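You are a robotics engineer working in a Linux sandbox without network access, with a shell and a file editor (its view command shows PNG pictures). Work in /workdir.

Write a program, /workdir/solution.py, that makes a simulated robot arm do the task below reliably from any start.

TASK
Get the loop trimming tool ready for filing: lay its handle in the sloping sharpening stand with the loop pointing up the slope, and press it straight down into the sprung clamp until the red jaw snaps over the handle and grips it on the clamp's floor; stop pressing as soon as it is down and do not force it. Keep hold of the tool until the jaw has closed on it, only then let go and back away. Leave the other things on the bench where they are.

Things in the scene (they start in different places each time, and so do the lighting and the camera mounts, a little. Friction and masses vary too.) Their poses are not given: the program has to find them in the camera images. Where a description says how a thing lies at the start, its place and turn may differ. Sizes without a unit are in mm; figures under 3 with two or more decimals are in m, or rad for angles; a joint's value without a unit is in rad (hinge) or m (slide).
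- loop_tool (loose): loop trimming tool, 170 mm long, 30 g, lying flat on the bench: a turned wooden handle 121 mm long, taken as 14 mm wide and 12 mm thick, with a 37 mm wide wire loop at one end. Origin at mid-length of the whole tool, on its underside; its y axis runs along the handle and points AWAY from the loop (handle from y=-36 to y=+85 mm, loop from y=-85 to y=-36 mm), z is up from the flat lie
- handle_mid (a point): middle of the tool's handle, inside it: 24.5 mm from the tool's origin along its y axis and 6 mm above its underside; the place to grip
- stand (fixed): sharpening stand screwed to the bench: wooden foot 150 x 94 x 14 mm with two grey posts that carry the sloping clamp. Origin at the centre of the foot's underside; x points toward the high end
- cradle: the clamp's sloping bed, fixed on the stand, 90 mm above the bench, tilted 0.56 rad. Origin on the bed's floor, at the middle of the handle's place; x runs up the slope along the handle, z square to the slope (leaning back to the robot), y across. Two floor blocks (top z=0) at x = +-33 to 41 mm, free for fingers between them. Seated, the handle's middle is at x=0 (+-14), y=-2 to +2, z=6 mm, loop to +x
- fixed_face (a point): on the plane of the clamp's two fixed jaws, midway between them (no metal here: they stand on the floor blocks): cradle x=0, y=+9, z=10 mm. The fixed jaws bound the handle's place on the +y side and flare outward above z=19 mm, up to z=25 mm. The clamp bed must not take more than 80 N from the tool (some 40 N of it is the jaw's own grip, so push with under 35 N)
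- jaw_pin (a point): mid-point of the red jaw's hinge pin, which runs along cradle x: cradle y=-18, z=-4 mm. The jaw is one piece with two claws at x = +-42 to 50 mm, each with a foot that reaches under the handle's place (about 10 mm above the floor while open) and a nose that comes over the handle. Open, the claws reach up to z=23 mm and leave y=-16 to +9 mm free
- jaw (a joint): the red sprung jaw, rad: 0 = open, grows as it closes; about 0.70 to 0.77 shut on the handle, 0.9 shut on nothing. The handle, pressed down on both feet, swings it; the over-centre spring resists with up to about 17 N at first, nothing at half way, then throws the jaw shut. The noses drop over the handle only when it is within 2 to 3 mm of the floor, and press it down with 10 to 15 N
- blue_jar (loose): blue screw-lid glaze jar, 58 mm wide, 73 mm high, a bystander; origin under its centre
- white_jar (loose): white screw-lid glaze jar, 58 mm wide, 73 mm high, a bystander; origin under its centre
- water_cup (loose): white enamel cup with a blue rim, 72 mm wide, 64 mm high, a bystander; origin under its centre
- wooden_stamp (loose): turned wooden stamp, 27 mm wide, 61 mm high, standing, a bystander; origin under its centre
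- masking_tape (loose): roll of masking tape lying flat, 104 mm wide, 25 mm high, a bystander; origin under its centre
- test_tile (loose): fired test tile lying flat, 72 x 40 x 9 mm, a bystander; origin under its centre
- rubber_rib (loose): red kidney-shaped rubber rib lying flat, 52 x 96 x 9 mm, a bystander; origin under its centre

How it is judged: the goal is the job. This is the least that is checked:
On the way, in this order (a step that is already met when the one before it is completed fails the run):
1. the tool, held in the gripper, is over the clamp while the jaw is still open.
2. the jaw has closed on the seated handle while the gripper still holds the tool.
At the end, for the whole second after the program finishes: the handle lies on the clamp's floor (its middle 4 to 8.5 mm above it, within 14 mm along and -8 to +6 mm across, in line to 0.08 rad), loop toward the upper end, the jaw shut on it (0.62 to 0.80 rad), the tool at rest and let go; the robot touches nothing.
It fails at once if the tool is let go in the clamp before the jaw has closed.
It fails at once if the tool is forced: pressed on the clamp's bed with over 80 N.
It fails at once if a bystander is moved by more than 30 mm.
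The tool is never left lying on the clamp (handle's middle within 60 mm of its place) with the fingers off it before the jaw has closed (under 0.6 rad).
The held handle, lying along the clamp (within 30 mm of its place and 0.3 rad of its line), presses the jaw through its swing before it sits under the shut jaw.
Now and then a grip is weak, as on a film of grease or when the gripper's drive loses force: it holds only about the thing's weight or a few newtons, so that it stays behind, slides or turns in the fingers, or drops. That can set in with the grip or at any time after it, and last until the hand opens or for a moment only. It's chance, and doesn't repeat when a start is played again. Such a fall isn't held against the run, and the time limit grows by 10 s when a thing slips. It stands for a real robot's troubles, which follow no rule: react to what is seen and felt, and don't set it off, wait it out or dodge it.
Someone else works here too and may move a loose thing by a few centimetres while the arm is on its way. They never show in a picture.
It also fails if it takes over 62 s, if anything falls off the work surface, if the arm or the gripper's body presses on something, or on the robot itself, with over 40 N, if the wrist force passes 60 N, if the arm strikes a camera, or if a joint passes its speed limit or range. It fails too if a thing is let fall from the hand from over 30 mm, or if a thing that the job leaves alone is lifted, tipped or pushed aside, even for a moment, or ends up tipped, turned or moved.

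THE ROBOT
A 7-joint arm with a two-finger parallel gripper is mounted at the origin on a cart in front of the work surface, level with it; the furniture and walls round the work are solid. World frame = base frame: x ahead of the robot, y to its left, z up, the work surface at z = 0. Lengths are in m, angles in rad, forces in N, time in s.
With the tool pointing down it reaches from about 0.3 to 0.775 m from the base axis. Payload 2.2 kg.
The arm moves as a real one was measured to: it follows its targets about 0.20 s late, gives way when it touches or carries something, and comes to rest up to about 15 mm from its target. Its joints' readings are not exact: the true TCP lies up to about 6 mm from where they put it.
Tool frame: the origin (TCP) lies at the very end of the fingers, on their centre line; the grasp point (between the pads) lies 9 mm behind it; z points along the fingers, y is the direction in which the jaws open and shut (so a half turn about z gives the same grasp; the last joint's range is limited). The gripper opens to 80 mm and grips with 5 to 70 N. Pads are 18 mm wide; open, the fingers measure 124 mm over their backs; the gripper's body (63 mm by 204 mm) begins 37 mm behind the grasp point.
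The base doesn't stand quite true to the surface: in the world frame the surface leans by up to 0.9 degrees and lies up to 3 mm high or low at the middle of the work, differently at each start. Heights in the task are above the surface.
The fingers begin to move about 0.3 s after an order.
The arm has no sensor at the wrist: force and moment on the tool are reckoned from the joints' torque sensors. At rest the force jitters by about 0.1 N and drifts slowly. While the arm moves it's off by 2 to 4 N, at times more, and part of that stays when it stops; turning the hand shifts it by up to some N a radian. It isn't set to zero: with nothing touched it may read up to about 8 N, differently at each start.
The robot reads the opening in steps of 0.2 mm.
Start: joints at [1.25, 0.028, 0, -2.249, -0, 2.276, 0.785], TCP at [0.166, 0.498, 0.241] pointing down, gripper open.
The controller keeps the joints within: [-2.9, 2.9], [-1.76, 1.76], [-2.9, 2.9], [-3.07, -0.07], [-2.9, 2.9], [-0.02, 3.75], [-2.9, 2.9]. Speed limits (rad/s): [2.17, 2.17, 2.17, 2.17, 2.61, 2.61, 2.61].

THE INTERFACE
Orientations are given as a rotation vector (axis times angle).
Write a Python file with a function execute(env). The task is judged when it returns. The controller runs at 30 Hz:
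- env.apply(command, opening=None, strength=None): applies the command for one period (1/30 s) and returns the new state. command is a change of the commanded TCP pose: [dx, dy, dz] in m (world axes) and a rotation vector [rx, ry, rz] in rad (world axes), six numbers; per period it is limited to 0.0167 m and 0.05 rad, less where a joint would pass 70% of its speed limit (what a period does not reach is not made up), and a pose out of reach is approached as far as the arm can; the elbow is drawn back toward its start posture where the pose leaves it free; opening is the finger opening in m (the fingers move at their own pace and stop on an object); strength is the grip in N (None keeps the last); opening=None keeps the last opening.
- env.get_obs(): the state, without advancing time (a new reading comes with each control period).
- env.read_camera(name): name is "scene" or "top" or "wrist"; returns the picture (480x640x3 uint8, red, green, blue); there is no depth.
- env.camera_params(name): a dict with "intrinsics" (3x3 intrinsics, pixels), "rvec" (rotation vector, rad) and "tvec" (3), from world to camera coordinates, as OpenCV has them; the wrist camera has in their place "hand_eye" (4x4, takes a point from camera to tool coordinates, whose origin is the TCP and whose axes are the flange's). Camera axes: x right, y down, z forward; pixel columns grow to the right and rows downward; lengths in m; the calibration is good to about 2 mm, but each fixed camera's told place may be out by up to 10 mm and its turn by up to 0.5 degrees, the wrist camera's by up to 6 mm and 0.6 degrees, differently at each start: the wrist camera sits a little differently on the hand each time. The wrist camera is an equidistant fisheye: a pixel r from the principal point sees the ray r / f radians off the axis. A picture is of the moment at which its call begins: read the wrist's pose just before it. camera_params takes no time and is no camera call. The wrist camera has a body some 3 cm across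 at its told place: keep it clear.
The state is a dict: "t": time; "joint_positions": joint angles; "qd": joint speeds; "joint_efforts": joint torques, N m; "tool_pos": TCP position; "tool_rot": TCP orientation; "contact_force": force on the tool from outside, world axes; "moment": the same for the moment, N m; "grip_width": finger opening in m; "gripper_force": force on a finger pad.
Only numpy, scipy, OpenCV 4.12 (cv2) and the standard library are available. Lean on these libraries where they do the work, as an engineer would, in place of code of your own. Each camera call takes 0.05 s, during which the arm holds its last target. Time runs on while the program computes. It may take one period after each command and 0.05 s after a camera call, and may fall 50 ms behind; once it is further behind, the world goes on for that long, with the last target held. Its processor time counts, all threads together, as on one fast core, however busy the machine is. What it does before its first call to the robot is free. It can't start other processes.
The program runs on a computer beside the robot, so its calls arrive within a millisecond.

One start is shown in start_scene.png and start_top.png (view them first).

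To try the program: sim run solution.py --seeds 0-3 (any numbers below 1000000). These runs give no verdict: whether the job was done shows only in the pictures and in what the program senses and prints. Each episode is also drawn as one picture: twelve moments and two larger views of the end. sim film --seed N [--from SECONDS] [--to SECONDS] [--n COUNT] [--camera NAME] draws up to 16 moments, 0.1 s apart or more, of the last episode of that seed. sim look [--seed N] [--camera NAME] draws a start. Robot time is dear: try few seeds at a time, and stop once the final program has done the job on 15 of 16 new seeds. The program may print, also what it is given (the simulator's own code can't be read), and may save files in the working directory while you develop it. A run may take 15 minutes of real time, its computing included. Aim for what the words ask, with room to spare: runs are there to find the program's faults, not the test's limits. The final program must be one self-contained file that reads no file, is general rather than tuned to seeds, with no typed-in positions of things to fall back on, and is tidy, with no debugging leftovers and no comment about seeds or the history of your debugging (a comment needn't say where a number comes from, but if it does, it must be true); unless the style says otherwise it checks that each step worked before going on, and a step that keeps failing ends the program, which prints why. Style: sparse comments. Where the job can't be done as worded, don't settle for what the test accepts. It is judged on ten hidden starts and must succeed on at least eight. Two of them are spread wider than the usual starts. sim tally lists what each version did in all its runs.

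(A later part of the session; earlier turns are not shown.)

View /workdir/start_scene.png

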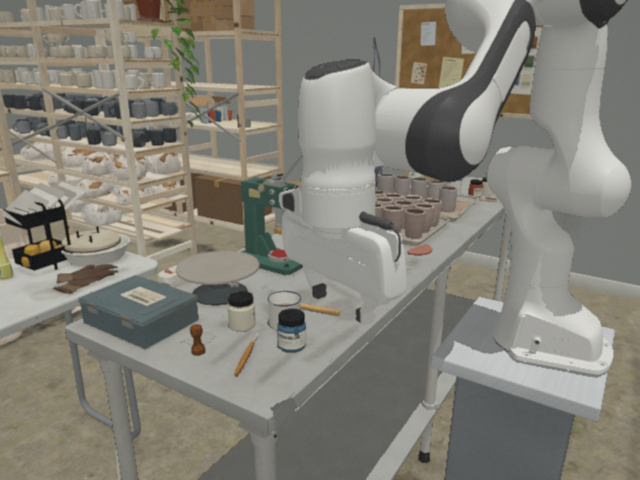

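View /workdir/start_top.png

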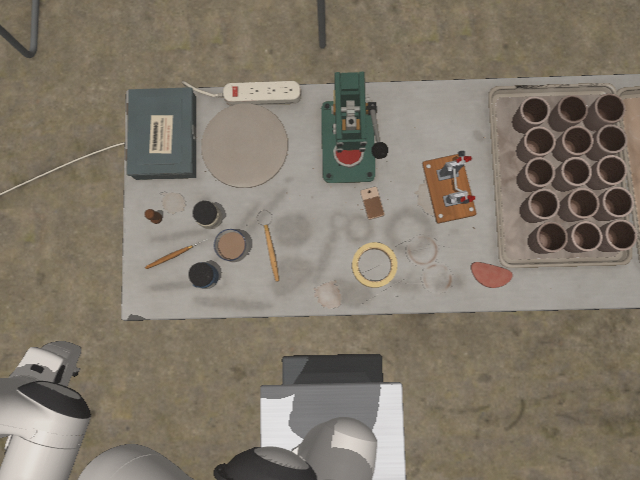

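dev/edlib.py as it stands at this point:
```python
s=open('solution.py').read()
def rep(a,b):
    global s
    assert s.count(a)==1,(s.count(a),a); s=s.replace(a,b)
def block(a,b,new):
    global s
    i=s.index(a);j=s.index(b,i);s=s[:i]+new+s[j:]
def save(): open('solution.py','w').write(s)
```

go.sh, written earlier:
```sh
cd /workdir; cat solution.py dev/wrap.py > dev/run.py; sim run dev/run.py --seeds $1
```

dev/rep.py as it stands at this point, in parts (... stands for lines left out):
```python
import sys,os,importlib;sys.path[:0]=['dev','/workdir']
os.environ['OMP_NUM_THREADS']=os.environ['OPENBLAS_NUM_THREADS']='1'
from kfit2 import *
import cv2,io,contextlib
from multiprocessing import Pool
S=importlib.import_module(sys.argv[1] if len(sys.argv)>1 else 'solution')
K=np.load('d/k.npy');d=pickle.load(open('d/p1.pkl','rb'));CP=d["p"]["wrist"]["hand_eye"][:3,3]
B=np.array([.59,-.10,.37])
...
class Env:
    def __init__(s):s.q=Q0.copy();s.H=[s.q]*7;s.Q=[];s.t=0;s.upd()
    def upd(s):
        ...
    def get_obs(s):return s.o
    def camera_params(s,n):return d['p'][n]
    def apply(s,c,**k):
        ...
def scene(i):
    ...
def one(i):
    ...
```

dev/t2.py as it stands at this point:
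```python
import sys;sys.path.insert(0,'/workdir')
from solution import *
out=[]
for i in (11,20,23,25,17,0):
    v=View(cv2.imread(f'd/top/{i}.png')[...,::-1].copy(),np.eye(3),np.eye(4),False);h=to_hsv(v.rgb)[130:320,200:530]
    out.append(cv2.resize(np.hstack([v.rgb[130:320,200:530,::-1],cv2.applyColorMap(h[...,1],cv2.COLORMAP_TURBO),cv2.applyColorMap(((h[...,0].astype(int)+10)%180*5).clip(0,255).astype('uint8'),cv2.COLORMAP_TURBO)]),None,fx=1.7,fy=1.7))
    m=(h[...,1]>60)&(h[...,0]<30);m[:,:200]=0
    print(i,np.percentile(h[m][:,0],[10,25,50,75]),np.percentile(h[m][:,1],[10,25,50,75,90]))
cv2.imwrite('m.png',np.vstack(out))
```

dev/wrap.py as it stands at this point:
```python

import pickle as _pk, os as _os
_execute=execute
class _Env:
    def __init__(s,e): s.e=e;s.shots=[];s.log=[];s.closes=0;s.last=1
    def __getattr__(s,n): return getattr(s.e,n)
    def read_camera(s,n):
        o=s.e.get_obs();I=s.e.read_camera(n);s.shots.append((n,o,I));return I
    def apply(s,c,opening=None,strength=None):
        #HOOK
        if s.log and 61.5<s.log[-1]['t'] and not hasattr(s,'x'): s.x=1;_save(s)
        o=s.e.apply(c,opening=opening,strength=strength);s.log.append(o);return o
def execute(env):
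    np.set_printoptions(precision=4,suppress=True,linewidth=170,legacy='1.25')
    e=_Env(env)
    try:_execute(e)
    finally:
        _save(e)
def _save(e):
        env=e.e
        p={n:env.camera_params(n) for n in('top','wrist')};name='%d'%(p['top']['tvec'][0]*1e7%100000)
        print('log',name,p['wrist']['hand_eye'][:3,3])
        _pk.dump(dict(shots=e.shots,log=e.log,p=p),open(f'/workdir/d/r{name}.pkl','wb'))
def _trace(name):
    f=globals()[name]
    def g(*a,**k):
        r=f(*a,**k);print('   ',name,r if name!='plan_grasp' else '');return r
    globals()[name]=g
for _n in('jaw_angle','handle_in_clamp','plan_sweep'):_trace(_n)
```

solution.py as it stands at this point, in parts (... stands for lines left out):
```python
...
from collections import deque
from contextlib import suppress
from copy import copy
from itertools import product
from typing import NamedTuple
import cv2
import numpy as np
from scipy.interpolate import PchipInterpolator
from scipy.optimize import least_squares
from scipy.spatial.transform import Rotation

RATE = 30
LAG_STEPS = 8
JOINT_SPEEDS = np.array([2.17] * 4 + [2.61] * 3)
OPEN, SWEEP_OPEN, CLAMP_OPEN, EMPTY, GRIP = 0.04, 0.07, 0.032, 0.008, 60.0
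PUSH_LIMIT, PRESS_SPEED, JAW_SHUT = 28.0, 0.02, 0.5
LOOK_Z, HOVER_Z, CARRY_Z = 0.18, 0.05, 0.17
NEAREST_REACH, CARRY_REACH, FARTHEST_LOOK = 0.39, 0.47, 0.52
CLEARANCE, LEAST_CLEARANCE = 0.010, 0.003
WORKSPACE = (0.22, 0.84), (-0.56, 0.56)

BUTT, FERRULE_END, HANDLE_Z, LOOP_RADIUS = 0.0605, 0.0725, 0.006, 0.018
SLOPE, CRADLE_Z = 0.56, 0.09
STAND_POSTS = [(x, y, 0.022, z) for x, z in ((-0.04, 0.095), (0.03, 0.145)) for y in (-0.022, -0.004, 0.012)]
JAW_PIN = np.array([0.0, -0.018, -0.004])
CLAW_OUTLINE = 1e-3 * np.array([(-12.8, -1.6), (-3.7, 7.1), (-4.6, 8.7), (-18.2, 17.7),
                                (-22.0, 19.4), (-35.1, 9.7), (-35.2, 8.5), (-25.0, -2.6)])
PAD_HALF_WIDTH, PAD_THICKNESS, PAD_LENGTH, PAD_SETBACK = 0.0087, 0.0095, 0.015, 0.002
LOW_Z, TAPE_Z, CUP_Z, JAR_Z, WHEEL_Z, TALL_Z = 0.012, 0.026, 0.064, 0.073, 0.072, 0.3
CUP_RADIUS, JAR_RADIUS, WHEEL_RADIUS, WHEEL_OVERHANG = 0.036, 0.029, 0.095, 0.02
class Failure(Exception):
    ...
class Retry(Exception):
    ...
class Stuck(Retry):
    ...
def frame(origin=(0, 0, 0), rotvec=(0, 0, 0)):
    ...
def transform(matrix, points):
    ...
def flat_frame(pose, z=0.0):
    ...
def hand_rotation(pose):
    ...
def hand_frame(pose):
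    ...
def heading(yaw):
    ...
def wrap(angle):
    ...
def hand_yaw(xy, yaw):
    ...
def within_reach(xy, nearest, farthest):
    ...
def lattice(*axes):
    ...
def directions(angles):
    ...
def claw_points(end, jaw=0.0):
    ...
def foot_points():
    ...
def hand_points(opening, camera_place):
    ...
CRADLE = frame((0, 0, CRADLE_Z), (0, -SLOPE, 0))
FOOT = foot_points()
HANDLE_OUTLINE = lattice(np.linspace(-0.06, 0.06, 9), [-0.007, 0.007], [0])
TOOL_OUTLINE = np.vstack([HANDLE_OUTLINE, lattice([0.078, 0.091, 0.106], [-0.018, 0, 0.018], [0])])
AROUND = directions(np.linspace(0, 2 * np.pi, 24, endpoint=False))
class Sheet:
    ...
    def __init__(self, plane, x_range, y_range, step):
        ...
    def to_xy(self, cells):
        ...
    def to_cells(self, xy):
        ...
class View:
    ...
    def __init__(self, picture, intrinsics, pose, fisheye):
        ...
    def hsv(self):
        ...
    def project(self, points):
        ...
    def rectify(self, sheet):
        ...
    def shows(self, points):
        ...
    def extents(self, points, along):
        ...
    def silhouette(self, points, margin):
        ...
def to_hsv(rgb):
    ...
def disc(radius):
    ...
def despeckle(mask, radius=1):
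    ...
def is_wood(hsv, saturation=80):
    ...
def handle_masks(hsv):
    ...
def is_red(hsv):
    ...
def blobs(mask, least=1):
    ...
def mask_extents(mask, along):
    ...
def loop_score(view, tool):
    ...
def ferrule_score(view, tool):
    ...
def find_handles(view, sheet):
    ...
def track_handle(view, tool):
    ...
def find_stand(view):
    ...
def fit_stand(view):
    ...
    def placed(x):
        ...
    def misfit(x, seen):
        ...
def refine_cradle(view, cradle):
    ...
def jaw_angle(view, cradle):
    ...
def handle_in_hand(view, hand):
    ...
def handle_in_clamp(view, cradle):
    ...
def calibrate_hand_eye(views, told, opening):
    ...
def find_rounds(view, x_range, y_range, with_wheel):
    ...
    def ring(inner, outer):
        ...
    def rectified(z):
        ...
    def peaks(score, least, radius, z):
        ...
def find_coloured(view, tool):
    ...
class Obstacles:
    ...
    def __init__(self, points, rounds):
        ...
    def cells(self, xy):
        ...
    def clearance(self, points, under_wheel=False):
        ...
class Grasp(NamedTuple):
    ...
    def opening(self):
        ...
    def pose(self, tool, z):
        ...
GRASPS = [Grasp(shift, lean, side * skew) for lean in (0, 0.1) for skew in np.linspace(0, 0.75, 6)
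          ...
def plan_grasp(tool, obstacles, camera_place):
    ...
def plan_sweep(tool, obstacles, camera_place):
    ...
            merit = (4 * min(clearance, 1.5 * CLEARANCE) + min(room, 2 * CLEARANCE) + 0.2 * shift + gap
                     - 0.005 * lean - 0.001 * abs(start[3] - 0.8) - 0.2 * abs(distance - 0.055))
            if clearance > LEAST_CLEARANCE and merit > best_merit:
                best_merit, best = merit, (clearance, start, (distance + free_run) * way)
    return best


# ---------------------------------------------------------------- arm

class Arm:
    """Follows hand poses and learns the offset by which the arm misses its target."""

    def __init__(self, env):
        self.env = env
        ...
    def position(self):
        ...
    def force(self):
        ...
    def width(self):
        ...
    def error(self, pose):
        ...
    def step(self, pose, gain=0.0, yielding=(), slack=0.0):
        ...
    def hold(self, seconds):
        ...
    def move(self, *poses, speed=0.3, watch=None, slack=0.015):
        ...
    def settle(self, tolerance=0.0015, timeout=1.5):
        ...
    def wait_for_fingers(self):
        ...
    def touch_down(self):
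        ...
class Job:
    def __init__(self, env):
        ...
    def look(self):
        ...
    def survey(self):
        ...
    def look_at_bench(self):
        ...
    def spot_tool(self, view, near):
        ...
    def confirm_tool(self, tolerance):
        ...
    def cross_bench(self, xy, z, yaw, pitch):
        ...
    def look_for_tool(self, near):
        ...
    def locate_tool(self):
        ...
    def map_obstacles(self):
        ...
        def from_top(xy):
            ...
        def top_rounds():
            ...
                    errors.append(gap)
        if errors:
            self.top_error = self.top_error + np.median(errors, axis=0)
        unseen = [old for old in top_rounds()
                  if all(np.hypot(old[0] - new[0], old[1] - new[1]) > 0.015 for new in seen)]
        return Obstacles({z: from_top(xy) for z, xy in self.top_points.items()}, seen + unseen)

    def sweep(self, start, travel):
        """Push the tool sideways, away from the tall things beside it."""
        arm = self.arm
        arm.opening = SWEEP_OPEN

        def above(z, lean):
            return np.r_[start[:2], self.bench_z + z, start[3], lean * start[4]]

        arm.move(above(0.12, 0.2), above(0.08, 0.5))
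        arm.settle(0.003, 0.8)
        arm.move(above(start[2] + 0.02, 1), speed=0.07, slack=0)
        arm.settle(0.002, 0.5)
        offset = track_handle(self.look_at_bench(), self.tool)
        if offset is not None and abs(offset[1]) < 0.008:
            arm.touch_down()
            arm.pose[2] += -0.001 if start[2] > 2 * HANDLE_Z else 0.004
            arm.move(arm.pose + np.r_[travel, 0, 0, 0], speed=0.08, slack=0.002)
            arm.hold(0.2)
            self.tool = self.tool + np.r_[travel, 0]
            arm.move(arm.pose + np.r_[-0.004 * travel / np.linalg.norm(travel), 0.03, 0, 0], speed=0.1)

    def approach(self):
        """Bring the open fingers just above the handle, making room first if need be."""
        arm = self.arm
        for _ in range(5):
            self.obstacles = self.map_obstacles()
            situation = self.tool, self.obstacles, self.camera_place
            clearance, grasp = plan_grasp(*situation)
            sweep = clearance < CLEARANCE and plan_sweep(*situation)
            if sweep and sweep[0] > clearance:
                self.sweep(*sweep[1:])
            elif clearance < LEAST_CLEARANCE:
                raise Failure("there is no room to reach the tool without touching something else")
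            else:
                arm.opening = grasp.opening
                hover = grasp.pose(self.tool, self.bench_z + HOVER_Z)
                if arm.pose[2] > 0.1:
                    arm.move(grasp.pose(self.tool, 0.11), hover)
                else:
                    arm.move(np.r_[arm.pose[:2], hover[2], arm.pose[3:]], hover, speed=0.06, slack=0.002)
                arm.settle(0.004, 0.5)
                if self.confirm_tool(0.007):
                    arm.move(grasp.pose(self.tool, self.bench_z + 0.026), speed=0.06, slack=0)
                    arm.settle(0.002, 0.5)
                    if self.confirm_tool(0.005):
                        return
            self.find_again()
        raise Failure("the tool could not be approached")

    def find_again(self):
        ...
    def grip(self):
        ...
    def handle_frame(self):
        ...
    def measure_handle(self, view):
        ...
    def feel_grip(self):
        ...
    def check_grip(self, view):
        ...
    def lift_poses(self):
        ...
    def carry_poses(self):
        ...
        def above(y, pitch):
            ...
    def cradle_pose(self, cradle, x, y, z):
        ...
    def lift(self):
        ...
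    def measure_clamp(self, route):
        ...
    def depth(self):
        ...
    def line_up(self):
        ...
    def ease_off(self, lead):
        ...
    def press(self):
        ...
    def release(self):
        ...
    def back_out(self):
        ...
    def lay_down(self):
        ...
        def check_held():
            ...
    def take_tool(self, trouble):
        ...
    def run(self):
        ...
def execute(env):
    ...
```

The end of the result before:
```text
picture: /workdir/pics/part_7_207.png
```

```bash
cd /workdir && cat dev/sol_debug.py > dev/run.py && sed '/^def _trace/,$d' dev/wrap.py >> dev/run.py && cat >> dev/run.py <<'E'
_ps=plan_sweep
def plan_sweep(*a):
    _pk.dump((a[0],a[1].maps,a[2]),open('/workdir/d/ps_%d.pkl'%(a[0][0]*1e4),'wb'));return _ps(*a)
E
sim run dev/run.py --seeds 206,207 | cut -c1-280; ls d/ps_*
```

View /workdir/pics/part_7_207.png

```text
seed 206: ran (7.8 s, 0.2 s of it while the program computed)
  peaks (forces smoothed over 0.04 s; joint_speed as a share of its limit): {'wrist_N': 1.22, 'joint_speed': 0.33}; upsets: ['loop_tool was moved 22 mm at 3.4 s']
  printed:
       handeye [-2.6  0.  -1.7]
       spot [(0.35, array([0.5301, 0.0419, 0.4321]), 0.1355), (-0.05, array([ 0.541 ,  0.0469, -2.7095]), 0.1355)]
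       bench est 0.00166381483977551
       spot [(0.34, array([0.5298, 0.0418, 0.4315]), 0.135), (-0.06, array([ 0.5407,  0.0468, -2.7101]), 0.135)]
       obst [[0.494, 0.246, 0.029, 0.073], [0.52, 0.118, 0.029, 0.073]] [[-0.0029, -0.0089], [-0.0007, -0.0018]] [ 0.0112 -0.0026] 0.04339145917831111
    2.6 plan [0.5298 0.0418 0.4315] 0.0036 Grasp(shift=-0.008, lean=0, skew=0.6) None
       track [-0.0015  0.0235  0.0131]
       spot [(0.33, array([0.5201, 0.0605, 0.4315]), 0.1337), (-0.06, array([ 0.531 ,  0.0655, -2.7101]), 0.1337)]
       bench est -0.0005752846630840045
       spot [(0.34, array([0.5204, 0.0608, 0.4307]), 0.1346), (-0.05, array([ 0.5313,  0.0658, -2.7109]), 0.1346)]
       obst [[0.496, 0.247, 0.029, 0.073], [0.52, 0.117, 0.029, 0.073]] [[0.0013, -0.0015], [0.0014, 0.0036]] [ 0.0125 -0.0016] 0.04339145917831111
    6.3 plan [0.5204 0.0608 0.4307] 0.0 Grasp(shift=0, lean=0, skew=0.0) None
    Stopped: there is no room to reach the tool without touching something else.
    log 36698 [ 0.0815 -0.0141 -0.0921]
seed 207: ran (43.56 s, 0.17 s of it while the program computed)
  peaks (forces smoothed over 0.04 s; joint_speed as a share of its limit): {'wrist_N': 25.87, 'joint_speed': 0.69}; upsets: ['loop_tool was moved 16 mm at 1.5 s']
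  printed:
       handeye [-4.7  3.3 -0.6]
       spot [(0.3, array([ 0.4802,  0.1819, -0.0982]), 0.138), (-0.06, array([0.4921, 0.1808, 3.0434]), 0.138)]
       bench est 0.006948148589769029
       spot [(0.29, array([ 0.4792,  0.182 , -0.0984]), 0.1341), (-0.07, array([0.4911, 0.1808, 3.0432]), 0.1341)]
       obst [[0.449, 0.262, 0.029, 0.073], [0.357, 0.266, 0.036, 0.064]] [[0.0137, 0.0064], [0.0139, 0.0054]] [0.0138 0.0059] 0.03217125343481353
    2.5 plan [ 0.4792  0.182  -0.0984] 0.0084 Grasp(shift=-0.008, lean=0, skew=-0.6) (0.01639379933476448, array([0.4816, 0.2069, 0.0079, 1.4724, 0.6   ]), array([-0.0063, -0.0637]))
       sweep track [-0.0005 -0.0046 -0.0227]
       spot [(0.29, array([ 0.4719,  0.1242, -0.113 ]), 0.1344), (-0.05, array([0.4839, 0.1229, 3.0286]), 0.1344)]
       bench est 0.006317924406599864
       spot [(0.3, array([ 0.4719,  0.1243, -0.1122]), 0.1344), (-0.06, array([0.4839, 0.1229, 3.0294]), 0.1344)]
       obst [[0.448, 0.258, 0.029, 0.073], [0.556, 0.282, 0.029, 0.073], [0.356, 0.262, 0.036, 0.064]] [[0.0006, -0.0029], [-0.0006, -0.0045], [0.0008, -0.004]] [0.0144 0.0019] 0.03217125343481353
    15.3 plan [ 0.4719  0.1243 -0.1122] 0.0244 Grasp(shift=0.008, lean=0, skew=-0.3) False
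       track [-0.0005 -0.0029 -0.0025]
       track [-0.0005 -0.0001  0.0014]
    20.3 grip 0.004407876780035229 0.013888000000000001 60.08033523221627 [0.064  0.0003 0.0122 0.0101]
    At 20.5 s the grip has gone weak.
       obst [[0.449, 0.258, 0.029, 0.073], [0.555, 0.282, 0.029, 0.073], [0.355, 0.262, 0.036, 0.064]] [[0.0005, 0.0008], [-0.0027, -0.0007], [-0.0013, -0.0002]] [0.0131 0.0017] 0.03217125343481353
    21.3 plan [ 0.4726  0.1241 -0.4147] 0.0268 Grasp(shift=0.008, lean=0, skew=0.0) False
       track [ 0.0005  0.0003 -0.0051]
       track [-0.0005 -0.0002  0.0026]
    26.2 grip 0.0043697492876329635 0.013888000000000001 59.97662544250488 [0.0628 0.0001 0.0121 0.0102]
       held [ 0.      0.0408 -0.1354 -0.1632] 59.976478815078735
       fit [0.6812 0.2841 0.3259] [ -0.4953   0.3196   7.0246 -22.9848 -10.8907   2.4594]
    32.0 cradle [ 0.5577 -0.2839  0.09  ] (array([ 0.5561, -0.2837,  0.097 ]), array([-0.1155, -0.5707, -0.0273]))
       held [ 0.     -0.0365 -0.3229 -0.2569] 59.97700273990631
       refine [2.4175 0.8699] [-0.2  0.1  0.2 -0.  -0.6 -0.   0.6  0.4 -0.7]
    39.6 pressed peak 17.379863785355113 jaw 0.7500000000000001 contact [0.01   5.9286 0.01   0.0003] stop [0.0037 8.4377 0.0108 0.0015] y range -0.001156367246114176 0.0017727915381131054 now [ 0.0102  0.0013 -0.0003] -5.592208208716702
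    final jaw 0.7000000000000001 (0.0020000000000000018, -0.00026662636033857225)
    Done: the jaw is shut on the handle.
    log 50523 [ 0.0815 -0.0141 -0.0921]
seed 206 drawn, picture: /workdir/pics/film_47_206.png
seed 207 drawn, picture: /workdir/pics/film_47_207.png
2 run
d/ps_4791.pkl
d/ps_5204.pkl
d/ps_5298.pkl
```

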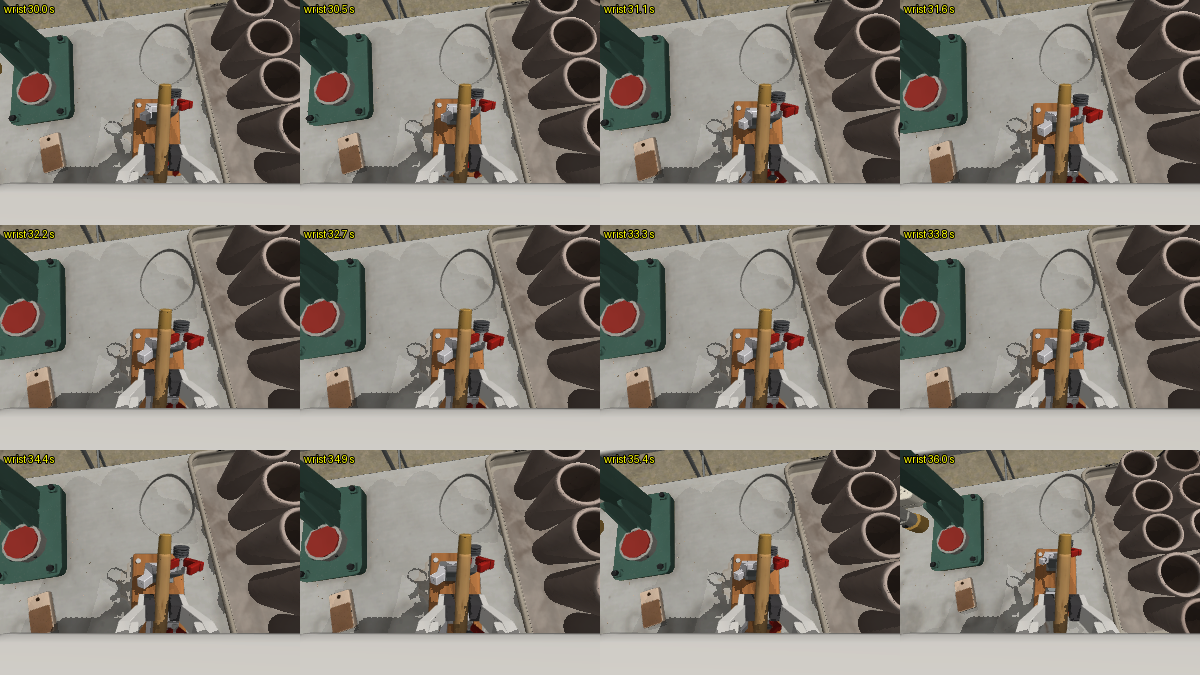

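```bash
cd /workdir && python3 - <<'E'
import cv2,numpy as np,pickle
I=cv2.imread('pics/part_7_207.png')
T=[I[r*225+70:r*225+170,c*300+120:c*300+220] for r in (1,2) for c in range(4)]
T=[cv2.resize(t,None,fx=3.2,fy=3.2,interpolation=cv2.INTER_CUBIC) for t in T]
cv2.imwrite('m.png',np.vstack([np.hstack(T[:4]),np.hstack(T[4:])]))
from solution import *
tool,maps,cp=pickle.load(open('d/ps_5204.pkl','rb'))
ob=Obstacles({0.012:np.zeros((1,2))},[]);ob.maps=maps
J=np.full(ob.sheet.shape+(3,),255,np.uint8)
for z in sorted(maps): J[maps[z]==0]=cv2.applyColorMap(np.uint8([[min(z/.15,1)*255]]),cv2.COLORMAP_JET)[0,0]
J[ob.cells(transform(flat_frame(tool),TOOL_OUTLINE)[:,:2])]=0
cv2.imwrite('m2.png',cv2.resize(J[::-1,::-1],None,fx=2,fy=2,interpolation=0))
for side,d in product((1,-1),(.03,.055,.08,.11)):
    way=heading(tool[2]+side*np.pi/2);path=np.linspace(0,d,6)[:,None,None]*np.r_[way,0]
    print(side,d,ob.clearance(np.vstack(transform(flat_frame(tool),TOOL_OUTLINE)+path[2:]),True),plan_grasp(tool+np.r_[d*way,0],ob,cp))
import sys;sys.path.insert(0,'dev')
L=pickle.load(open('d/r50523.pkl','rb'))['log'];n=np.array([-.54*.993,.54*.115,.84])
for l in L[::2]:
    if 37<l['t']<40.3:print('%.2f %.1f %.1f'%(l['t'],(l['tool_pos']-np.array([.5561,-.2837,.097]))@n*1e3,l['contact_force']@n))
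E
```

View /workdir/m.png

View /workdir/m2.png

```text
1 0.03 0.0 (np.float64(0.0), Grasp(shift=0, lean=0, skew=np.float64(0.0)))
1 0.055 0.0 (np.float64(0.0), Grasp(shift=0, lean=0, skew=np.float64(0.0)))
1 0.08 0.0 (np.float64(0.0), Grasp(shift=0, lean=0, skew=np.float64(0.0)))
1 0.11 0.0 (np.float64(0.0), Grasp(shift=0, lean=0, skew=np.float64(0.0)))
-1 0.03 0.02796899899840355 (np.float64(0.004070666536743955), Grasp(shift=-0.008, lean=0, skew=np.float64(0.6)))
-1 0.055 0.02196899987757206 (np.float64(0.0), Grasp(shift=0, lean=0, skew=np.float64(0.0)))
-1 0.08 0.0 (np.float64(0.0020000000949949026), Grasp(shift=-0.008, lean=0, skew=np.float64(0.0)))
-1 0.11 0.0 (np.float64(0.0020000000949949026), Grasp(shift=-0.008, lean=0.1, skew=np.float64(0.0)))
37.06 16.8 -1.1
37.12 15.5 -0.7
37.19 14.1 -1.1
37.26 12.8 -0.3
37.33 11.6 0.0
37.39 10.3 2.9
37.46 9.9 7.6
37.52 9.8 8.2
37.59 9.8 9.7
37.66 9.7 11.2
37.73 9.6 12.4
37.79 9.5 14.2
37.86 9.5 15.4
37.92 9.4 16.0
37.99 9.4 16.4
38.06 9.4 16.6
38.12 9.4 16.6
38.19 9.4 16.7
38.26 9.4 16.9
38.33 9.4 17.0
38.39 9.4 17.0
38.46 9.4 17.1
38.52 9.4 17.0
38.59 9.4 17.2
38.66 9.4 17.3
38.73 9.4 17.5
38.79 9.3 17.7
38.86 9.2 18.0
38.92 8.9 18.0
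38.99 8.3 17.7
39.06 7.3 15.6
39.12 5.8 12.6
39.19 3.6 9.2
39.26 0.2 3.4
39.33 -0.7 9.5
39.39 -0.4 -6.1
39.46 -0.3 -5.2
39.52 -0.4 -4.5
39.59 -0.3 -4.7
39.71 -0.3 -5.0
39.77 -0.3 -5.3
39.84 -0.3 -6.1
39.91 -0.3 -6.2
39.98 -0.3 -6.0
40.04 -0.3 -6.1
40.11 -0.3 -6.2
40.17 -0.3 -6.1
40.24 -0.3 -6.2
```

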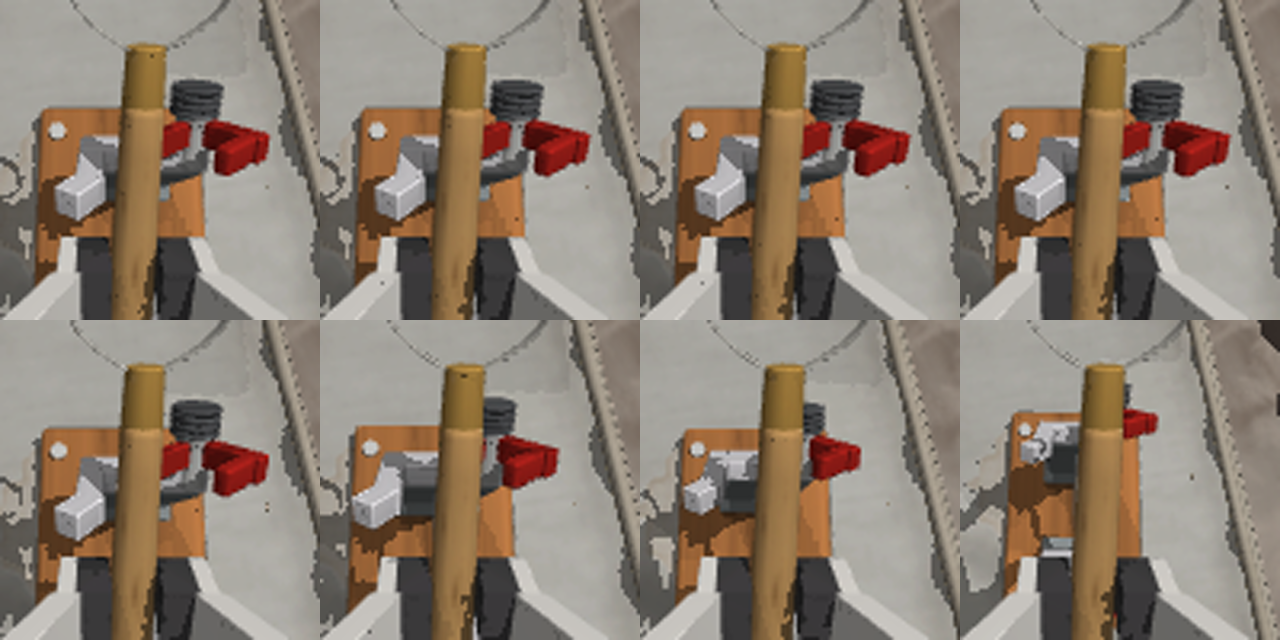

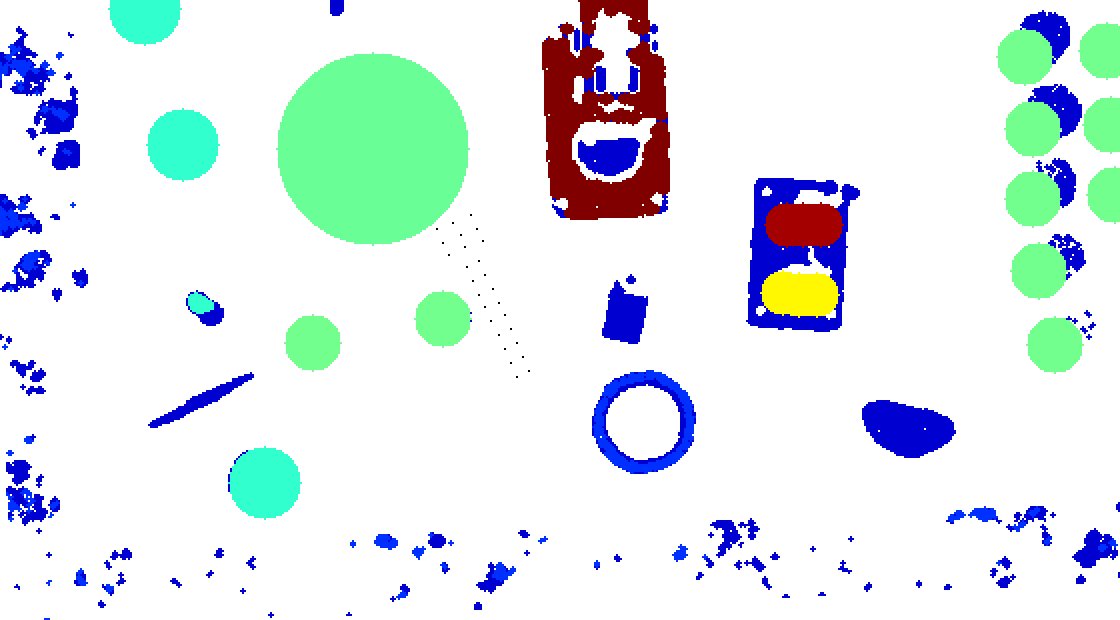

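```bash
cd /workdir && cp solution.py dev/sol_v1.py && cat > dev/ed16.py <<'E'
from edlib import *
rep('PUSH_LIMIT, PRESS_SPEED, JAW_SHUT = 28.0','PUSH_LIMIT, PRESS_SPEED, JAW_SHUT = 30.0')
block('def plan_sweep(','# ---------------------------------------------------------------- arm','''class Slide(NamedTuple):
    """A way to slide the tool over the bench: "pull" it by one end, "push" its side or "drag" its top."""
    kind: str
    start: np.ndarray
    travel: np.ndarray
    merit: float

    @property
    def opening(self):
        return OPEN if self.kind == "pull" else SWEEP_OPEN


def slide_options(tool, bearing, distance):
    """The ways to move the tool by a distance, at a bearing from its own line."""
    way = heading(tool[2] + bearing)

    def option(kind, shift, gap, z, yaw, lean, free_run, merit):
        xy = tool[:2] + shift * heading(tool[2]) - gap * way
        if abs(wrap(hand_yaw(xy, yaw) - yaw)) < 1e-6:
            start = np.r_[xy, z + PAD_HALF_WIDTH * abs(np.sin(lean)), hand_yaw(xy, yaw), lean]
            yield Slide(kind, start, (distance + free_run) * way, merit - 0.005 * abs(lean))

    for end, lean in product((-1, 1), (0, 0.2, 0.4)):
        yield from option("pull", 0.045 * end, 0, 0, tool[2], -end * lean, 0, 0.022 - 0.002 * end)
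    if abs(np.cos(bearing)) < 0.01:
        for facing, lean, shift, (kind, gap, z, free_run) in product(
                (1, -1), (0.15, 0.4, 0.6), (0, -0.015, -0.03, -0.045),
                (("push", 0.025, 0.003, 0.009), ("push", 0.02, 0.003, 0.004), ("drag", 0.007, 2 * HANDLE_Z, 0.005))):
            yaw = tool[2] - facing * bearing
            merit = 0.2 * shift + gap - 0.001 * abs(wrap(yaw - 0.8)) - 0.005
            yield from option(kind, shift, gap, z, yaw, facing * lean, free_run, merit)


def plan_slide(tool, obstacles, camera_place):
    """The best way to bring the tool to where it can be gripped: (clearance, slide)."""
    hands = {opening: hand_points(opening, camera_place) for opening in (OPEN, SWEEP_OPEN)}
    best, best_merit = (-1.0, None), -np.inf
    for bearing, distance in product(np.pi / 4 * np.arange(-3, 5), (0.03, 0.055, 0.08, 0.11)):
        travel = np.r_[distance * heading(tool[2] + bearing), 0]
        path = np.linspace(0, 1, 6)[:, None, None] * travel
        outlines = transform(flat_frame(tool), TOOL_OUTLINE) + path
        gaps = [obstacles.clearance(outline, under_wheel=True) for outline in outlines]
        if (tool + travel)[0] < NEAREST_REACH or min(gaps[2:]) < min(0.012, max(gaps[0], 0.006)):
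            continue
        room = plan_grasp(tool + travel, obstacles, camera_place)[0]
        if room < CLEARANCE:
            continue
        for slide in slide_options(tool, bearing, distance):
            merit = slide.merit + min(room, 2 * CLEARANCE) - 0.2 * abs(distance - 0.055)
            if merit + 6 * CLEARANCE > best_merit:
                points = transform(hand_frame(slide.start), hands[slide.opening])
                clearance = obstacles.clearance(np.vstack([*(points + path), points + (0, 0, 0.03)]))
                merit += min(4 * clearance, 6 * CLEARANCE)
                if clearance > LEAST_CLEARANCE and merit > best_merit:
                    best, best_merit = (clearance, slide), merit
    return best


''')
block('    def sweep(self, start, travel):','    def approach(self):','''    def slide(self, slide):
        """Move the tool over the bench, away from the tall things beside it."""
        arm, start = self.arm, slide.start
        arm.opening = slide.opening

        def above(z, lean):
            return np.r_[start[:2], self.bench_z + z, start[3], lean * start[4]]

        arm.move(above(0.12, 0.2), above(0.08, 0.5))
        arm.settle(0.003, 0.8)
        arm.move(above(start[2] + 0.024, 1), speed=0.07, slack=0)
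        arm.settle(0.002, 0.5)
        offset = track_handle(self.look_at_bench(), self.tool)
        if offset is None or abs(offset[0]) > 0.01 or abs(offset[1]) > 0.007:
            return
        arm.touch_down()
        arm.pose[2] += {"pull": 0.002, "push": 0.004, "drag": -0.001}[slide.kind]
        if slide.kind == "pull":
            arm.opening, arm.strength = 0.0, GRIP
            arm.wait_for_fingers()
        arm.move(arm.pose + np.r_[slide.travel, 0, 0, 0], speed=0.08, slack=0.002)
        arm.opening = slide.opening
        arm.wait_for_fingers()
        self.tool = self.tool + np.r_[slide.travel, 0]
        back = -0.004 * slide.travel / np.linalg.norm(slide.travel)
        arm.move(arm.pose + np.r_[back, 0.03, 0, 0], speed=0.1)

''')
rep('''            sweep = clearance < CLEARANCE and plan_sweep(*situation)
            if sweep and sweep[0] > clearance:
                self.sweep(*sweep[1:])
''','''            slide_clearance, slide = plan_slide(*situation) if clearance < CLEARANCE else (-1.0, None)
            if slide_clearance > clearance:
                self.slide(slide)
''')
save()
E
PYTHONPATH=dev python3 dev/ed16.py; cat > dev/t7.py <<'E'
import sys,os;sys.path[:0]=['/workdir','dev'];os.environ['OMP_NUM_THREADS']=os.environ['OPENBLAS_NUM_THREADS']='1'
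from solution import *
import sol_v1,pickle,time,collections
from multiprocessing import Pool
np.set_printoptions(precision=3,suppress=True,linewidth=190,legacy='1.25')
d=pickle.load(open('d/p1.pkl','rb'));p=d['p']['top'];CP=d["p"]["wrist"]["hand_eye"][:3,3]
def one(i):
    v=View(cv2.imread(f'd/top/{i}.png')[...,::-1].copy(),p['intrinsics'],np.linalg.inv(frame(p['tvec'],p['rvec'])),False)
    t0=find_handles(v,Sheet(frame((0,0,.006)),*WORKSPACE,.002))[0][1];ob=Obstacles(find_coloured(v,t0),find_rounds(v,*WORKSPACE,True));o=[]
    for k in range(5):
        tool=t0+np.r_[.023*heading(i+k*np.pi/2)*(k>0),0]
        if k and ob.clearance(transform(flat_frame(tool),TOOL_OUTLINE),True)<.005:continue
        c=plan_grasp(tool,ob,CP)[0]
        if c>=CLEARANCE:o.append((i,k,c,c,'direct',0,None));continue
        a=sol_v1.plan_sweep(tool,ob,CP);t=time.process_time();b=plan_slide(tool,ob,CP)
        o.append((i,k,max(c,a[0] if a else 0),max(c,b[0]),b[1].kind if b[0]>c else 'tight',time.process_time()-t,b[1]))
    return o
with Pool() as P:A=sum(P.map(one,range(120)),[])
C=np.array([a[2:4] for a in A]);print(len(A),'none',(C<.003).mean(0),'<8mm',(C<.008).mean(0),collections.Counter(a[4] for a in A),max(a[5] for a in A))
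for a in A:
    if a[3]<.008 or (a[1]==0 and a[6]):print(a[:2],np.array(a[2:4]),a[4],a[6] and (a[6].start,a[6].travel))
for f in('5204','5298','4791'):
    tool,maps,cp=pickle.load(open(f'd/ps_{f}.pkl','rb'));ob=Obstacles({0.012:np.zeros((1,2))},[]);ob.maps=maps;print(plan_slide(tool,ob,cp))
E
python3 dev/t7.py
```

```text
575 none [0.017 0.016] <8mm [0.033 0.035] Counter({'direct': 471, 'push': 47, 'pull': 22, 'drag': 18, 'tight': 17}) 0.38326555900000003
(2, 0) [0.016 0.016] push (array([0.459, 0.183, 0.008, 1.792, 0.6  ]), array([ 0.014, -0.062]))
(7, 0) [0.025 0.025] push (array([0.485, 0.214, 0.008, 1.736, 0.6  ]), array([ 0.01 , -0.063]))
(9, 0) [0.014 0.014] push (array([0.498, 0.174, 0.008, 1.428, 0.6  ]), array([-0.009, -0.063]))
(9, 2) [0.004 0.004] drag (array([0.517, 0.147, 0.017, 1.428, 0.6  ]), array([-0.009, -0.059]))
(9, 3) [0.006 0.006] push (array([0.508, 0.195, 0.008, 1.428, 0.6  ]), array([-0.013, -0.088]))
(16, 0) [0.023 0.016] pull (array([0.419, 0.14 , 0.003, 0.433, 0.4  ]), array([ 0.013, -0.027]))
(25, 0) [0.017 0.017] push (array([0.522, 0.164, 0.008, 1.338, 0.6  ]), array([-0.015, -0.062]))
(25, 4) [0. 0.] tight None
(27, 0) [0. 0.] tight None
(27, 1) [0. 0.] tight None
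(27, 2) [0.004 0.004] tight None
(27, 3) [0. 0.] tight None
(27, 4) [0. 0.] tight None
(31, 0) [0.019 0.019] drag (array([0.491, 0.211, 0.017, 1.617, 0.6  ]), array([ 0.003, -0.06 ]))
(32, 0) [0.004 0.004] tight None
(32, 2) [0. 0.] tight None
(32, 3) [0. 0.] tight None
(39, 0) [0.015 0.015] drag (array([0.499, 0.185, 0.017, 1.291, 0.6  ]), array([-0.017, -0.058]))
(41, 0) [0.014 0.014] push (array([0.441, 0.187, 0.008, 2.023, 0.6  ]), array([ 0.026, -0.053]))
(41, 2) [0.004 0.004] tight None
(41, 3) [0.004 0.004] drag (array([0.444, 0.199, 0.017, 2.023, 0.6  ]), array([ 0.037, -0.076]))
(48, 0) [0.019 0.019] push (array([0.451, 0.106, 0.006, 1.198, 0.4  ]), array([-0.023, -0.06 ]))
(51, 3) [0. 0.] tight None
(52, 0) [0.008 0.008] tight (array([ 0.507,  0.165,  0.   , -0.39 ,  0.   ]), array([ 0.028, -0.011]))
(52, 1) [0.    0.004] pull (array([ 0.484,  0.161,  0.   , -0.39 ,  0.   ]), array([ 0.051, -0.021]))
(52, 3) [0.007 0.007] tight (array([ 0.529,  0.169,  0.   , -0.39 ,  0.   ]), array([-0.011, -0.028]))
(52, 4) [0. 0.] tight None
(58, 4) [0.012 0.004] pull (array([0.473, 0.145, 0.   , 0.143, 0.   ]), array([ 0.008, -0.054]))
(61, 0) [0.018 0.018] push (array([0.48 , 0.146, 0.004, 2.048, 0.15 ]), array([ 0.029, -0.057]))
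(61, 1) [0.006 0.006] tight (array([0.502, 0.14 , 0.004, 2.048, 0.15 ]), array([ 0.029, -0.057]))
(61, 2) [0.007 0.007] push (array([0.486, 0.168, 0.006, 2.048, 0.4  ]), array([ 0.029, -0.057]))
(62, 0) [0.016 0.022] pull (array([0.453, 0.123, 0.   , 0.458, 0.   ]), array([-0.018, -0.052]))
(76, 0) [0.016 0.02 ] pull (array([0.415, 0.096, 0.   , 0.624, 0.   ]), array([-0.009, -0.054]))
(80, 0) [0.016 0.016] push (array([0.434, 0.194, 0.006, 2.075, 0.4  ]), array([ 0.031, -0.056]))
(93, 0) [0.019 0.019] push (array([0.488, 0.175, 0.008, 1.144, 0.6  ]), array([-0.027, -0.058]))
(0.006393800023943186, Slide(kind='pull', start=array([0.48 , 0.042, 0.002, 0.431, 0.2  ]), travel=array([-0.019, -0.052]), merit=0.023))
(0.014553401838569745, Slide(kind='pull', start=array([0.489, 0.023, 0.002, 0.431, 0.2  ]), travel=array([-0.027, -0.013]), merit=0.023))
(0.01639379933476448, Slide(kind='push', start=array([0.482, 0.207, 0.008, 1.472, 0.6  ]), travel=array([-0.006, -0.064]), merit=0.016327608378501134))
```

```bash
cd /workdir && cat > dev/t8.py <<'E'
import sys;sys.path[:0]=['/workdir','dev']
from solution import *
import pickle
d=pickle.load(open('d/p1.pkl','rb'));p=d['p']['top'];CP=d["p"]["wrist"]["hand_eye"][:3,3];out=[]
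for i,k in((25,4),(27,0),(32,0),(32,2),(41,2),(51,3),(52,4),(58,4)):
    v=View(cv2.imread(f'd/top/{i}.png')[...,::-1].copy(),p['intrinsics'],np.linalg.inv(frame(p['tvec'],p['rvec'])),False)
    t0=find_handles(v,Sheet(frame((0,0,.006)),*WORKSPACE,.002))[0][1];ob=Obstacles(find_coloured(v,t0),find_rounds(v,*WORKSPACE,True));maps=ob.maps
    tool=t0+np.r_[.023*heading(i+k*np.pi/2)*(k>0),0]
    J=v.rectify(ob.sheet)[...,::-1].copy()
    for z in sorted(maps): J[maps[z]==0]=cv2.applyColorMap(np.uint8([[min(z/.15,1)*255]]),cv2.COLORMAP_JET)[0,0]
    J[ob.cells(transform(flat_frame(tool),TOOL_OUTLINE)[:,:2])]=(0,0,255)
    J=cv2.resize(J[30:260,260:470][::-1,::-1],None,fx=1.7,fy=1.7,interpolation=0);cv2.putText(J,str((i,k)),(5,20),0,.7,(0,0,0),2);out.append(J)
cv2.imwrite('m.png',np.vstack([np.hstack(out[:4]),np.hstack(out[4:])]))
E
python3 dev/t8.py
```

View /workdir/m.png

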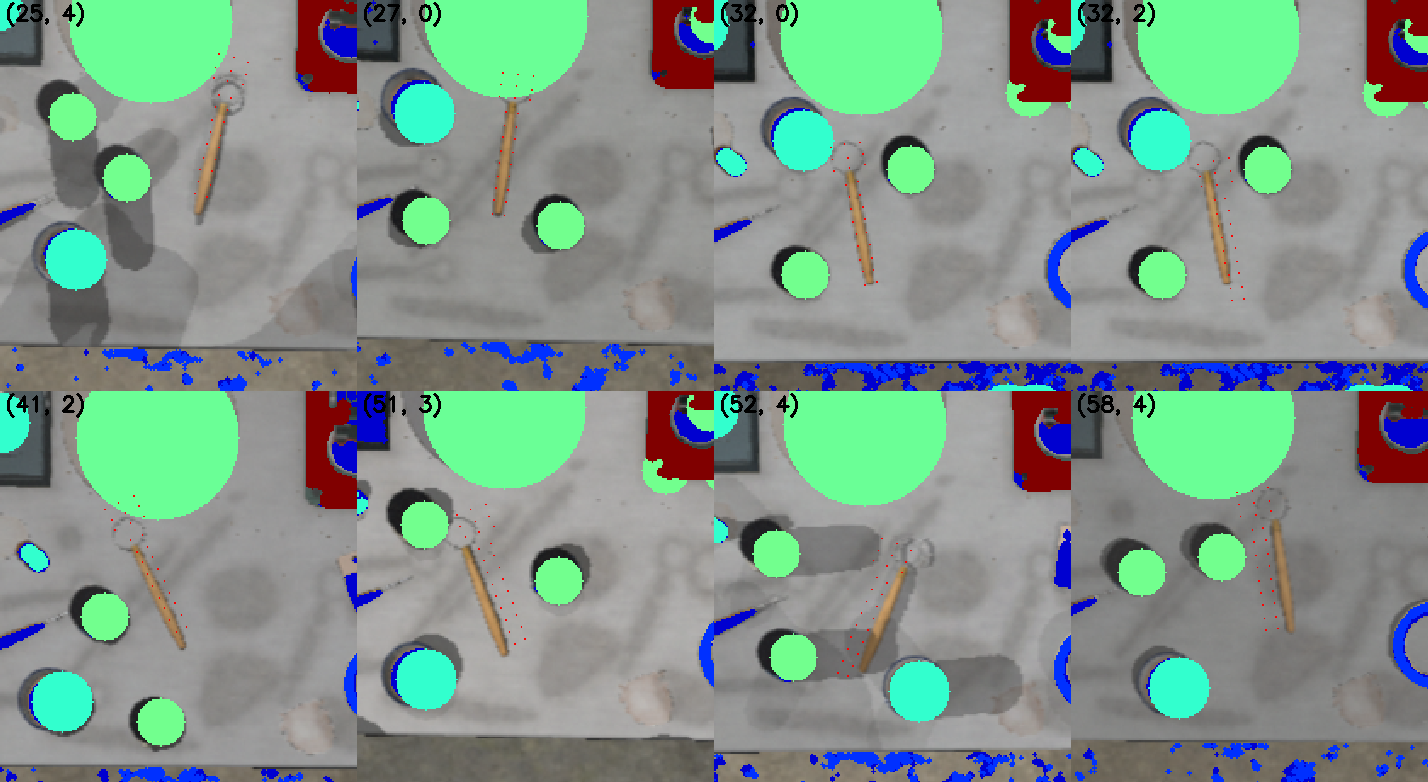

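```bash
cd /workdir && cat > dev/ed17.py <<'E'
from edlib import *
block('def slide_options(','def plan_slide(','''def slide_options(tool, bearing, distance):
    """The ways to move the tool by a distance, at a bearing from its own line."""
    def option(kind, along, across, z, turn, lean, free_run, merit):
        xy = transform(flat_frame(tool), (along, across, 0))[:2]
        yaw = hand_yaw(xy, tool[2] + turn)
        if abs(wrap(yaw - tool[2] - turn)) < 1e-6:
            yield Slide(kind, np.r_[xy, z + PAD_HALF_WIDTH * abs(np.sin(lean)), yaw, lean],
                        (distance + free_run) * heading(tool[2] + bearing),
                        merit - 0.005 * abs(lean) - 0.001 * abs(yaw - 0.8))

    for end, lean in product((-1, 1), (0, 0.2, 0.4)):
        yield from option("pull", 0.045 * end, 0, 0, 0, -end * lean, 0, 0.022 - 0.002 * end)
    for side, facing, lean, shift in product((1, -1), (1, -1), (0.15, 0.4, 0.6), (0, -0.015, -0.03, -0.045)):
        turn = -facing * side * np.pi / 2
        if np.isclose(bearing, side * np.pi / 2):
            for gap, free_run in ((0.025, 0.009), (0.02, 0.004)):
                yield from option("push", shift, -side * gap, 0.003, turn, facing * lean, free_run, 0.2 * shift + gap)
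        if side * np.sin(bearing) > -0.01:
            yield from option("drag", shift, -side * 0.007, 2 * HANDLE_Z, turn, facing * lean, 0.005, 0.2 * shift)


''')
rep('(tool + travel)[0] < NEAREST_REACH','(tool + travel)[0] < NEAREST_REACH - 0.01')
save()
E
PYTHONPATH=dev python3 dev/ed17.py; python3 dev/t7.py
```

```text
575 none [0.017 0.007] <8mm [0.033 0.024] Counter({'direct': 471, 'push': 50, 'drag': 24, 'pull': 20, 'tight': 10}) 0.41727407900000024
(2, 0) [0.016 0.016] push (array([0.459, 0.183, 0.008, 1.792, 0.6  ]), array([ 0.014, -0.062]))
(7, 0) [0.025 0.025] push (array([0.485, 0.214, 0.008, 1.736, 0.6  ]), array([ 0.01 , -0.063]))
(9, 0) [0.014 0.014] push (array([0.498, 0.174, 0.008, 1.428, 0.6  ]), array([-0.009, -0.063]))
(9, 2) [0.004 0.004] drag (array([0.517, 0.147, 0.017, 1.428, 0.6  ]), array([-0.048, -0.036]))
(9, 3) [0.006 0.006] push (array([0.508, 0.195, 0.008, 1.428, 0.6  ]), array([-0.013, -0.088]))
(16, 0) [0.023 0.023] push (array([0.449, 0.181, 0.008, 2.004, 0.6  ]), array([ 0.027, -0.058]))
(25, 0) [0.017 0.017] push (array([0.522, 0.164, 0.008, 1.338, 0.6  ]), array([-0.015, -0.062]))
(27, 0) [0. 0.] tight None
(27, 1) [0.    0.006] drag (array([0.511, 0.207, 0.013, 1.437, 0.15 ]), array([-0.114,  0.015]))
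(27, 2) [0.004 0.004] tight None
(27, 3) [0. 0.] tight None
(27, 4) [0. 0.] tight None
(31, 0) [0.019 0.019] drag (array([0.491, 0.211, 0.017, 1.617, 0.6  ]), array([ 0.003, -0.06 ]))
(32, 0) [0.004 0.004] tight None
(32, 3) [0. 0.] tight None
(39, 0) [0.015 0.015] drag (array([0.499, 0.185, 0.017, 1.291, 0.6  ]), array([-0.017, -0.058]))
(41, 0) [0.014 0.014] push (array([0.441, 0.187, 0.008, 2.023, 0.6  ]), array([ 0.026, -0.053]))
(41, 3) [0.004 0.004] drag (array([0.444, 0.199, 0.017, 2.023, 0.6  ]), array([ 0.037, -0.076]))
(48, 0) [0.019 0.019] push (array([0.451, 0.106, 0.006, 1.198, 0.4  ]), array([-0.023, -0.06 ]))
(52, 0) [0.008 0.008] tight (array([ 0.507,  0.165,  0.   , -0.39 ,  0.   ]), array([ 0.028, -0.011]))
(52, 1) [0.    0.004] pull (array([ 0.484,  0.161,  0.   , -0.39 ,  0.   ]), array([ 0.051, -0.021]))
(52, 3) [0.007 0.007] tight (array([ 0.529,  0.169,  0.   , -0.39 ,  0.   ]), array([-0.011, -0.028]))
(58, 4) [0.012 0.004] pull (array([0.473, 0.145, 0.   , 0.143, 0.   ]), array([ 0.008, -0.054]))
(61, 0) [0.018 0.018] push (array([0.48 , 0.146, 0.004, 2.048, 0.15 ]), array([ 0.029, -0.057]))
(61, 1) [0.006 0.006] tight (array([0.502, 0.14 , 0.004, 2.048, 0.15 ]), array([ 0.029, -0.057]))
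(62, 0) [0.016 0.022] pull (array([0.453, 0.123, 0.   , 0.458, 0.   ]), array([-0.018, -0.052]))
(76, 0) [0.016 0.02 ] pull (array([0.415, 0.096, 0.   , 0.624, 0.   ]), array([-0.009, -0.054]))
(80, 0) [0.016 0.016] push (array([0.434, 0.194, 0.006, 2.075, 0.4  ]), array([ 0.031, -0.056]))
(93, 0) [0.019 0.019] push (array([0.488, 0.175, 0.008, 1.144, 0.6  ]), array([-0.027, -0.058]))
(0.006393800023943186, Slide(kind='pull', start=array([0.48 , 0.042, 0.002, 0.431, 0.2  ]), travel=array([-0.019, -0.052]), merit=0.022630683293858717))
(0.014553401838569745, Slide(kind='pull', start=array([0.489, 0.023, 0.002, 0.431, 0.2  ]), travel=array([-0.027, -0.013]), merit=0.022631499873159384))
(0.01639379933476448, Slide(kind='push', start=array([0.482, 0.207, 0.008, 1.472, 0.6  ]), travel=array([-0.006, -0.064]), merit=0.021327608378501135))
```

```bash
cd /workdir && cat > dev/ed18.py <<'E'
from edlib import *
rep('if merit + 6 * CLEARANCE > best_merit:','if merit + 0.12 > best_merit:')
rep('merit += min(4 * clearance, 6 * CLEARANCE)','merit += np.interp(clearance / CLEARANCE, (0, 1, 1.5), (0, 0.1, 0.12))')
save()
E
PYTHONPATH=dev python3 dev/ed18.py; python3 dev/t7.py | sed -n '1p;$p'; sed -i "s/'plan_sweep')/'plan_slide','track_handle')/" dev/wrap.py; bash dev/go.sh 206,76 | cut -c1-250
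cat solution.py dev/wrap.py > dev/run.py; cat >> dev/run.py <<'E'
_ap=Job.approach
def _a(s):
    if s.pick_pose is None:
        s.obstacles=s.map_obstacles()
        o=[x for x in slide_options(s.tool,-np.pi*.75,.055) if x.kind=='drag' and abs(x.start[4])<.2];x=max(o,key=lambda x:x.merit)
        t=s.tool.copy();s.slide(x);s.find_again();print(x,s.tool-t)
    _ap(s)
Job.approach=_a
E
sim run dev/run.py --seeds 47 | cut -c1-250
```

```text
575 none [0.017 0.007] <8mm [0.033 0.019] Counter({'direct': 471, 'push': 50, 'drag': 27, 'pull': 19, 'tight': 8}) 0.4554388100000004
(0.01639379933476448, Slide(kind='push', start=array([0.482, 0.207, 0.008, 1.472, 0.6  ]), travel=array([-0.006, -0.064]), merit=0.021327608378501135))
seed 206: ran (39.12 s, 0.47 s of it while the program computed)
  peaks (forces smoothed over 0.04 s; joint_speed as a share of its limit): {'wrist_N': 24.93, 'joint_speed': 0.68}; upsets: ['loop_tool was moved 22 mm at 3.4 s']
  printed:
        plan_slide (0.014553401838569745, Slide(kind='pull', start=array([0.489 , 0.023 , 0.0017, 0.4315, 0.2   ]), travel=array([-0.0273, -0.0125]), merit=0.022631499873159384))
        track_handle [-0.0025  0.0247  0.0147]
        plan_slide (0.014553401838569752, Slide(kind='pull', start=array([0.4792, 0.0422, 0.0017, 0.4322, 0.2   ]), travel=array([-0.0104, -0.0281]), merit=0.02263224564167481))
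        track_handle [-0.0005  0.0062  0.0009]
        track_handle [0.0005 0.003  0.0013]
        track_handle [-0.0005  0.0008 -0.0033]
        jaw_angle 0.7500000000000001
        jaw_angle 0.7000000000000001
        handle_in_clamp (0.0030000000000000027, 0.0006815440289505439)
    Done: the jaw is shut on the handle.
    log 36698 [ 0.0815 -0.0141 -0.0921]
seed 76: ran (36.96 s, 0.29 s of it while the program computed)
  peaks (forces smoothed over 0.04 s; joint_speed as a share of its limit): {'wrist_N': 19.22, 'joint_speed': 0.69}; upsets: ['loop_tool was moved 20 mm at 1.7 s']
  printed:
        plan_slide (0.01639379933476448, Slide(kind='push', start=array([0.4292, 0.1475, 0.0079, 2.234 , 0.6   ]), travel=array([ 0.0394, -0.0504]), merit=0.020565967690796164))
        track_handle [-0.0065 -0.0004 -0.0202]
        track_handle [0.0025 0.0037 0.0076]
        track_handle [-0.0005  0.0009  0.0003]
        jaw_angle 0.775
        jaw_angle 0.675
        handle_in_clamp (0.0005000000000000004, 0.0001337365591397859)
    Done: the jaw is shut on the handle.
    log 12116 [ 0.0815 -0.0141 -0.0921]
seed 76 drawn, picture: /workdir/pics/film_49_76.png
seed 206 drawn, picture: /workdir/pics/film_49_206.png
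2 run
seed 47: ran (35.58 s, 0.08 s of it while the program computed)
  peaks (forces smoothed over 0.04 s; joint_speed as a share of its limit): {'wrist_N': 22.33, 'joint_speed': 0.69}
  printed:
        track_handle [ 0.0025 -0.0012  0.0041]
    Slide(kind='drag', start=array([0.5131, 0.0711, 0.0133, 1.3905, 0.15  ]), travel=array([-0.0493, -0.0341]), merit=-0.0013404861216266026) [-0.0525 -0.036   0.0163]
        track_handle [-0.0025  0.0014  0.0023]
        track_handle [0.0005 0.0002 0.0007]
        jaw_angle 0.7500000000000001
        jaw_angle 0.7000000000000001
        handle_in_clamp (0.0020000000000000018, 0.0005579881656804742)
    Done: the jaw is shut on the handle.
    log 96751 [ 0.0815 -0.0141 -0.0921]
seed 47 drawn, picture: /workdir/pics/film_50_47.png
1 run
```

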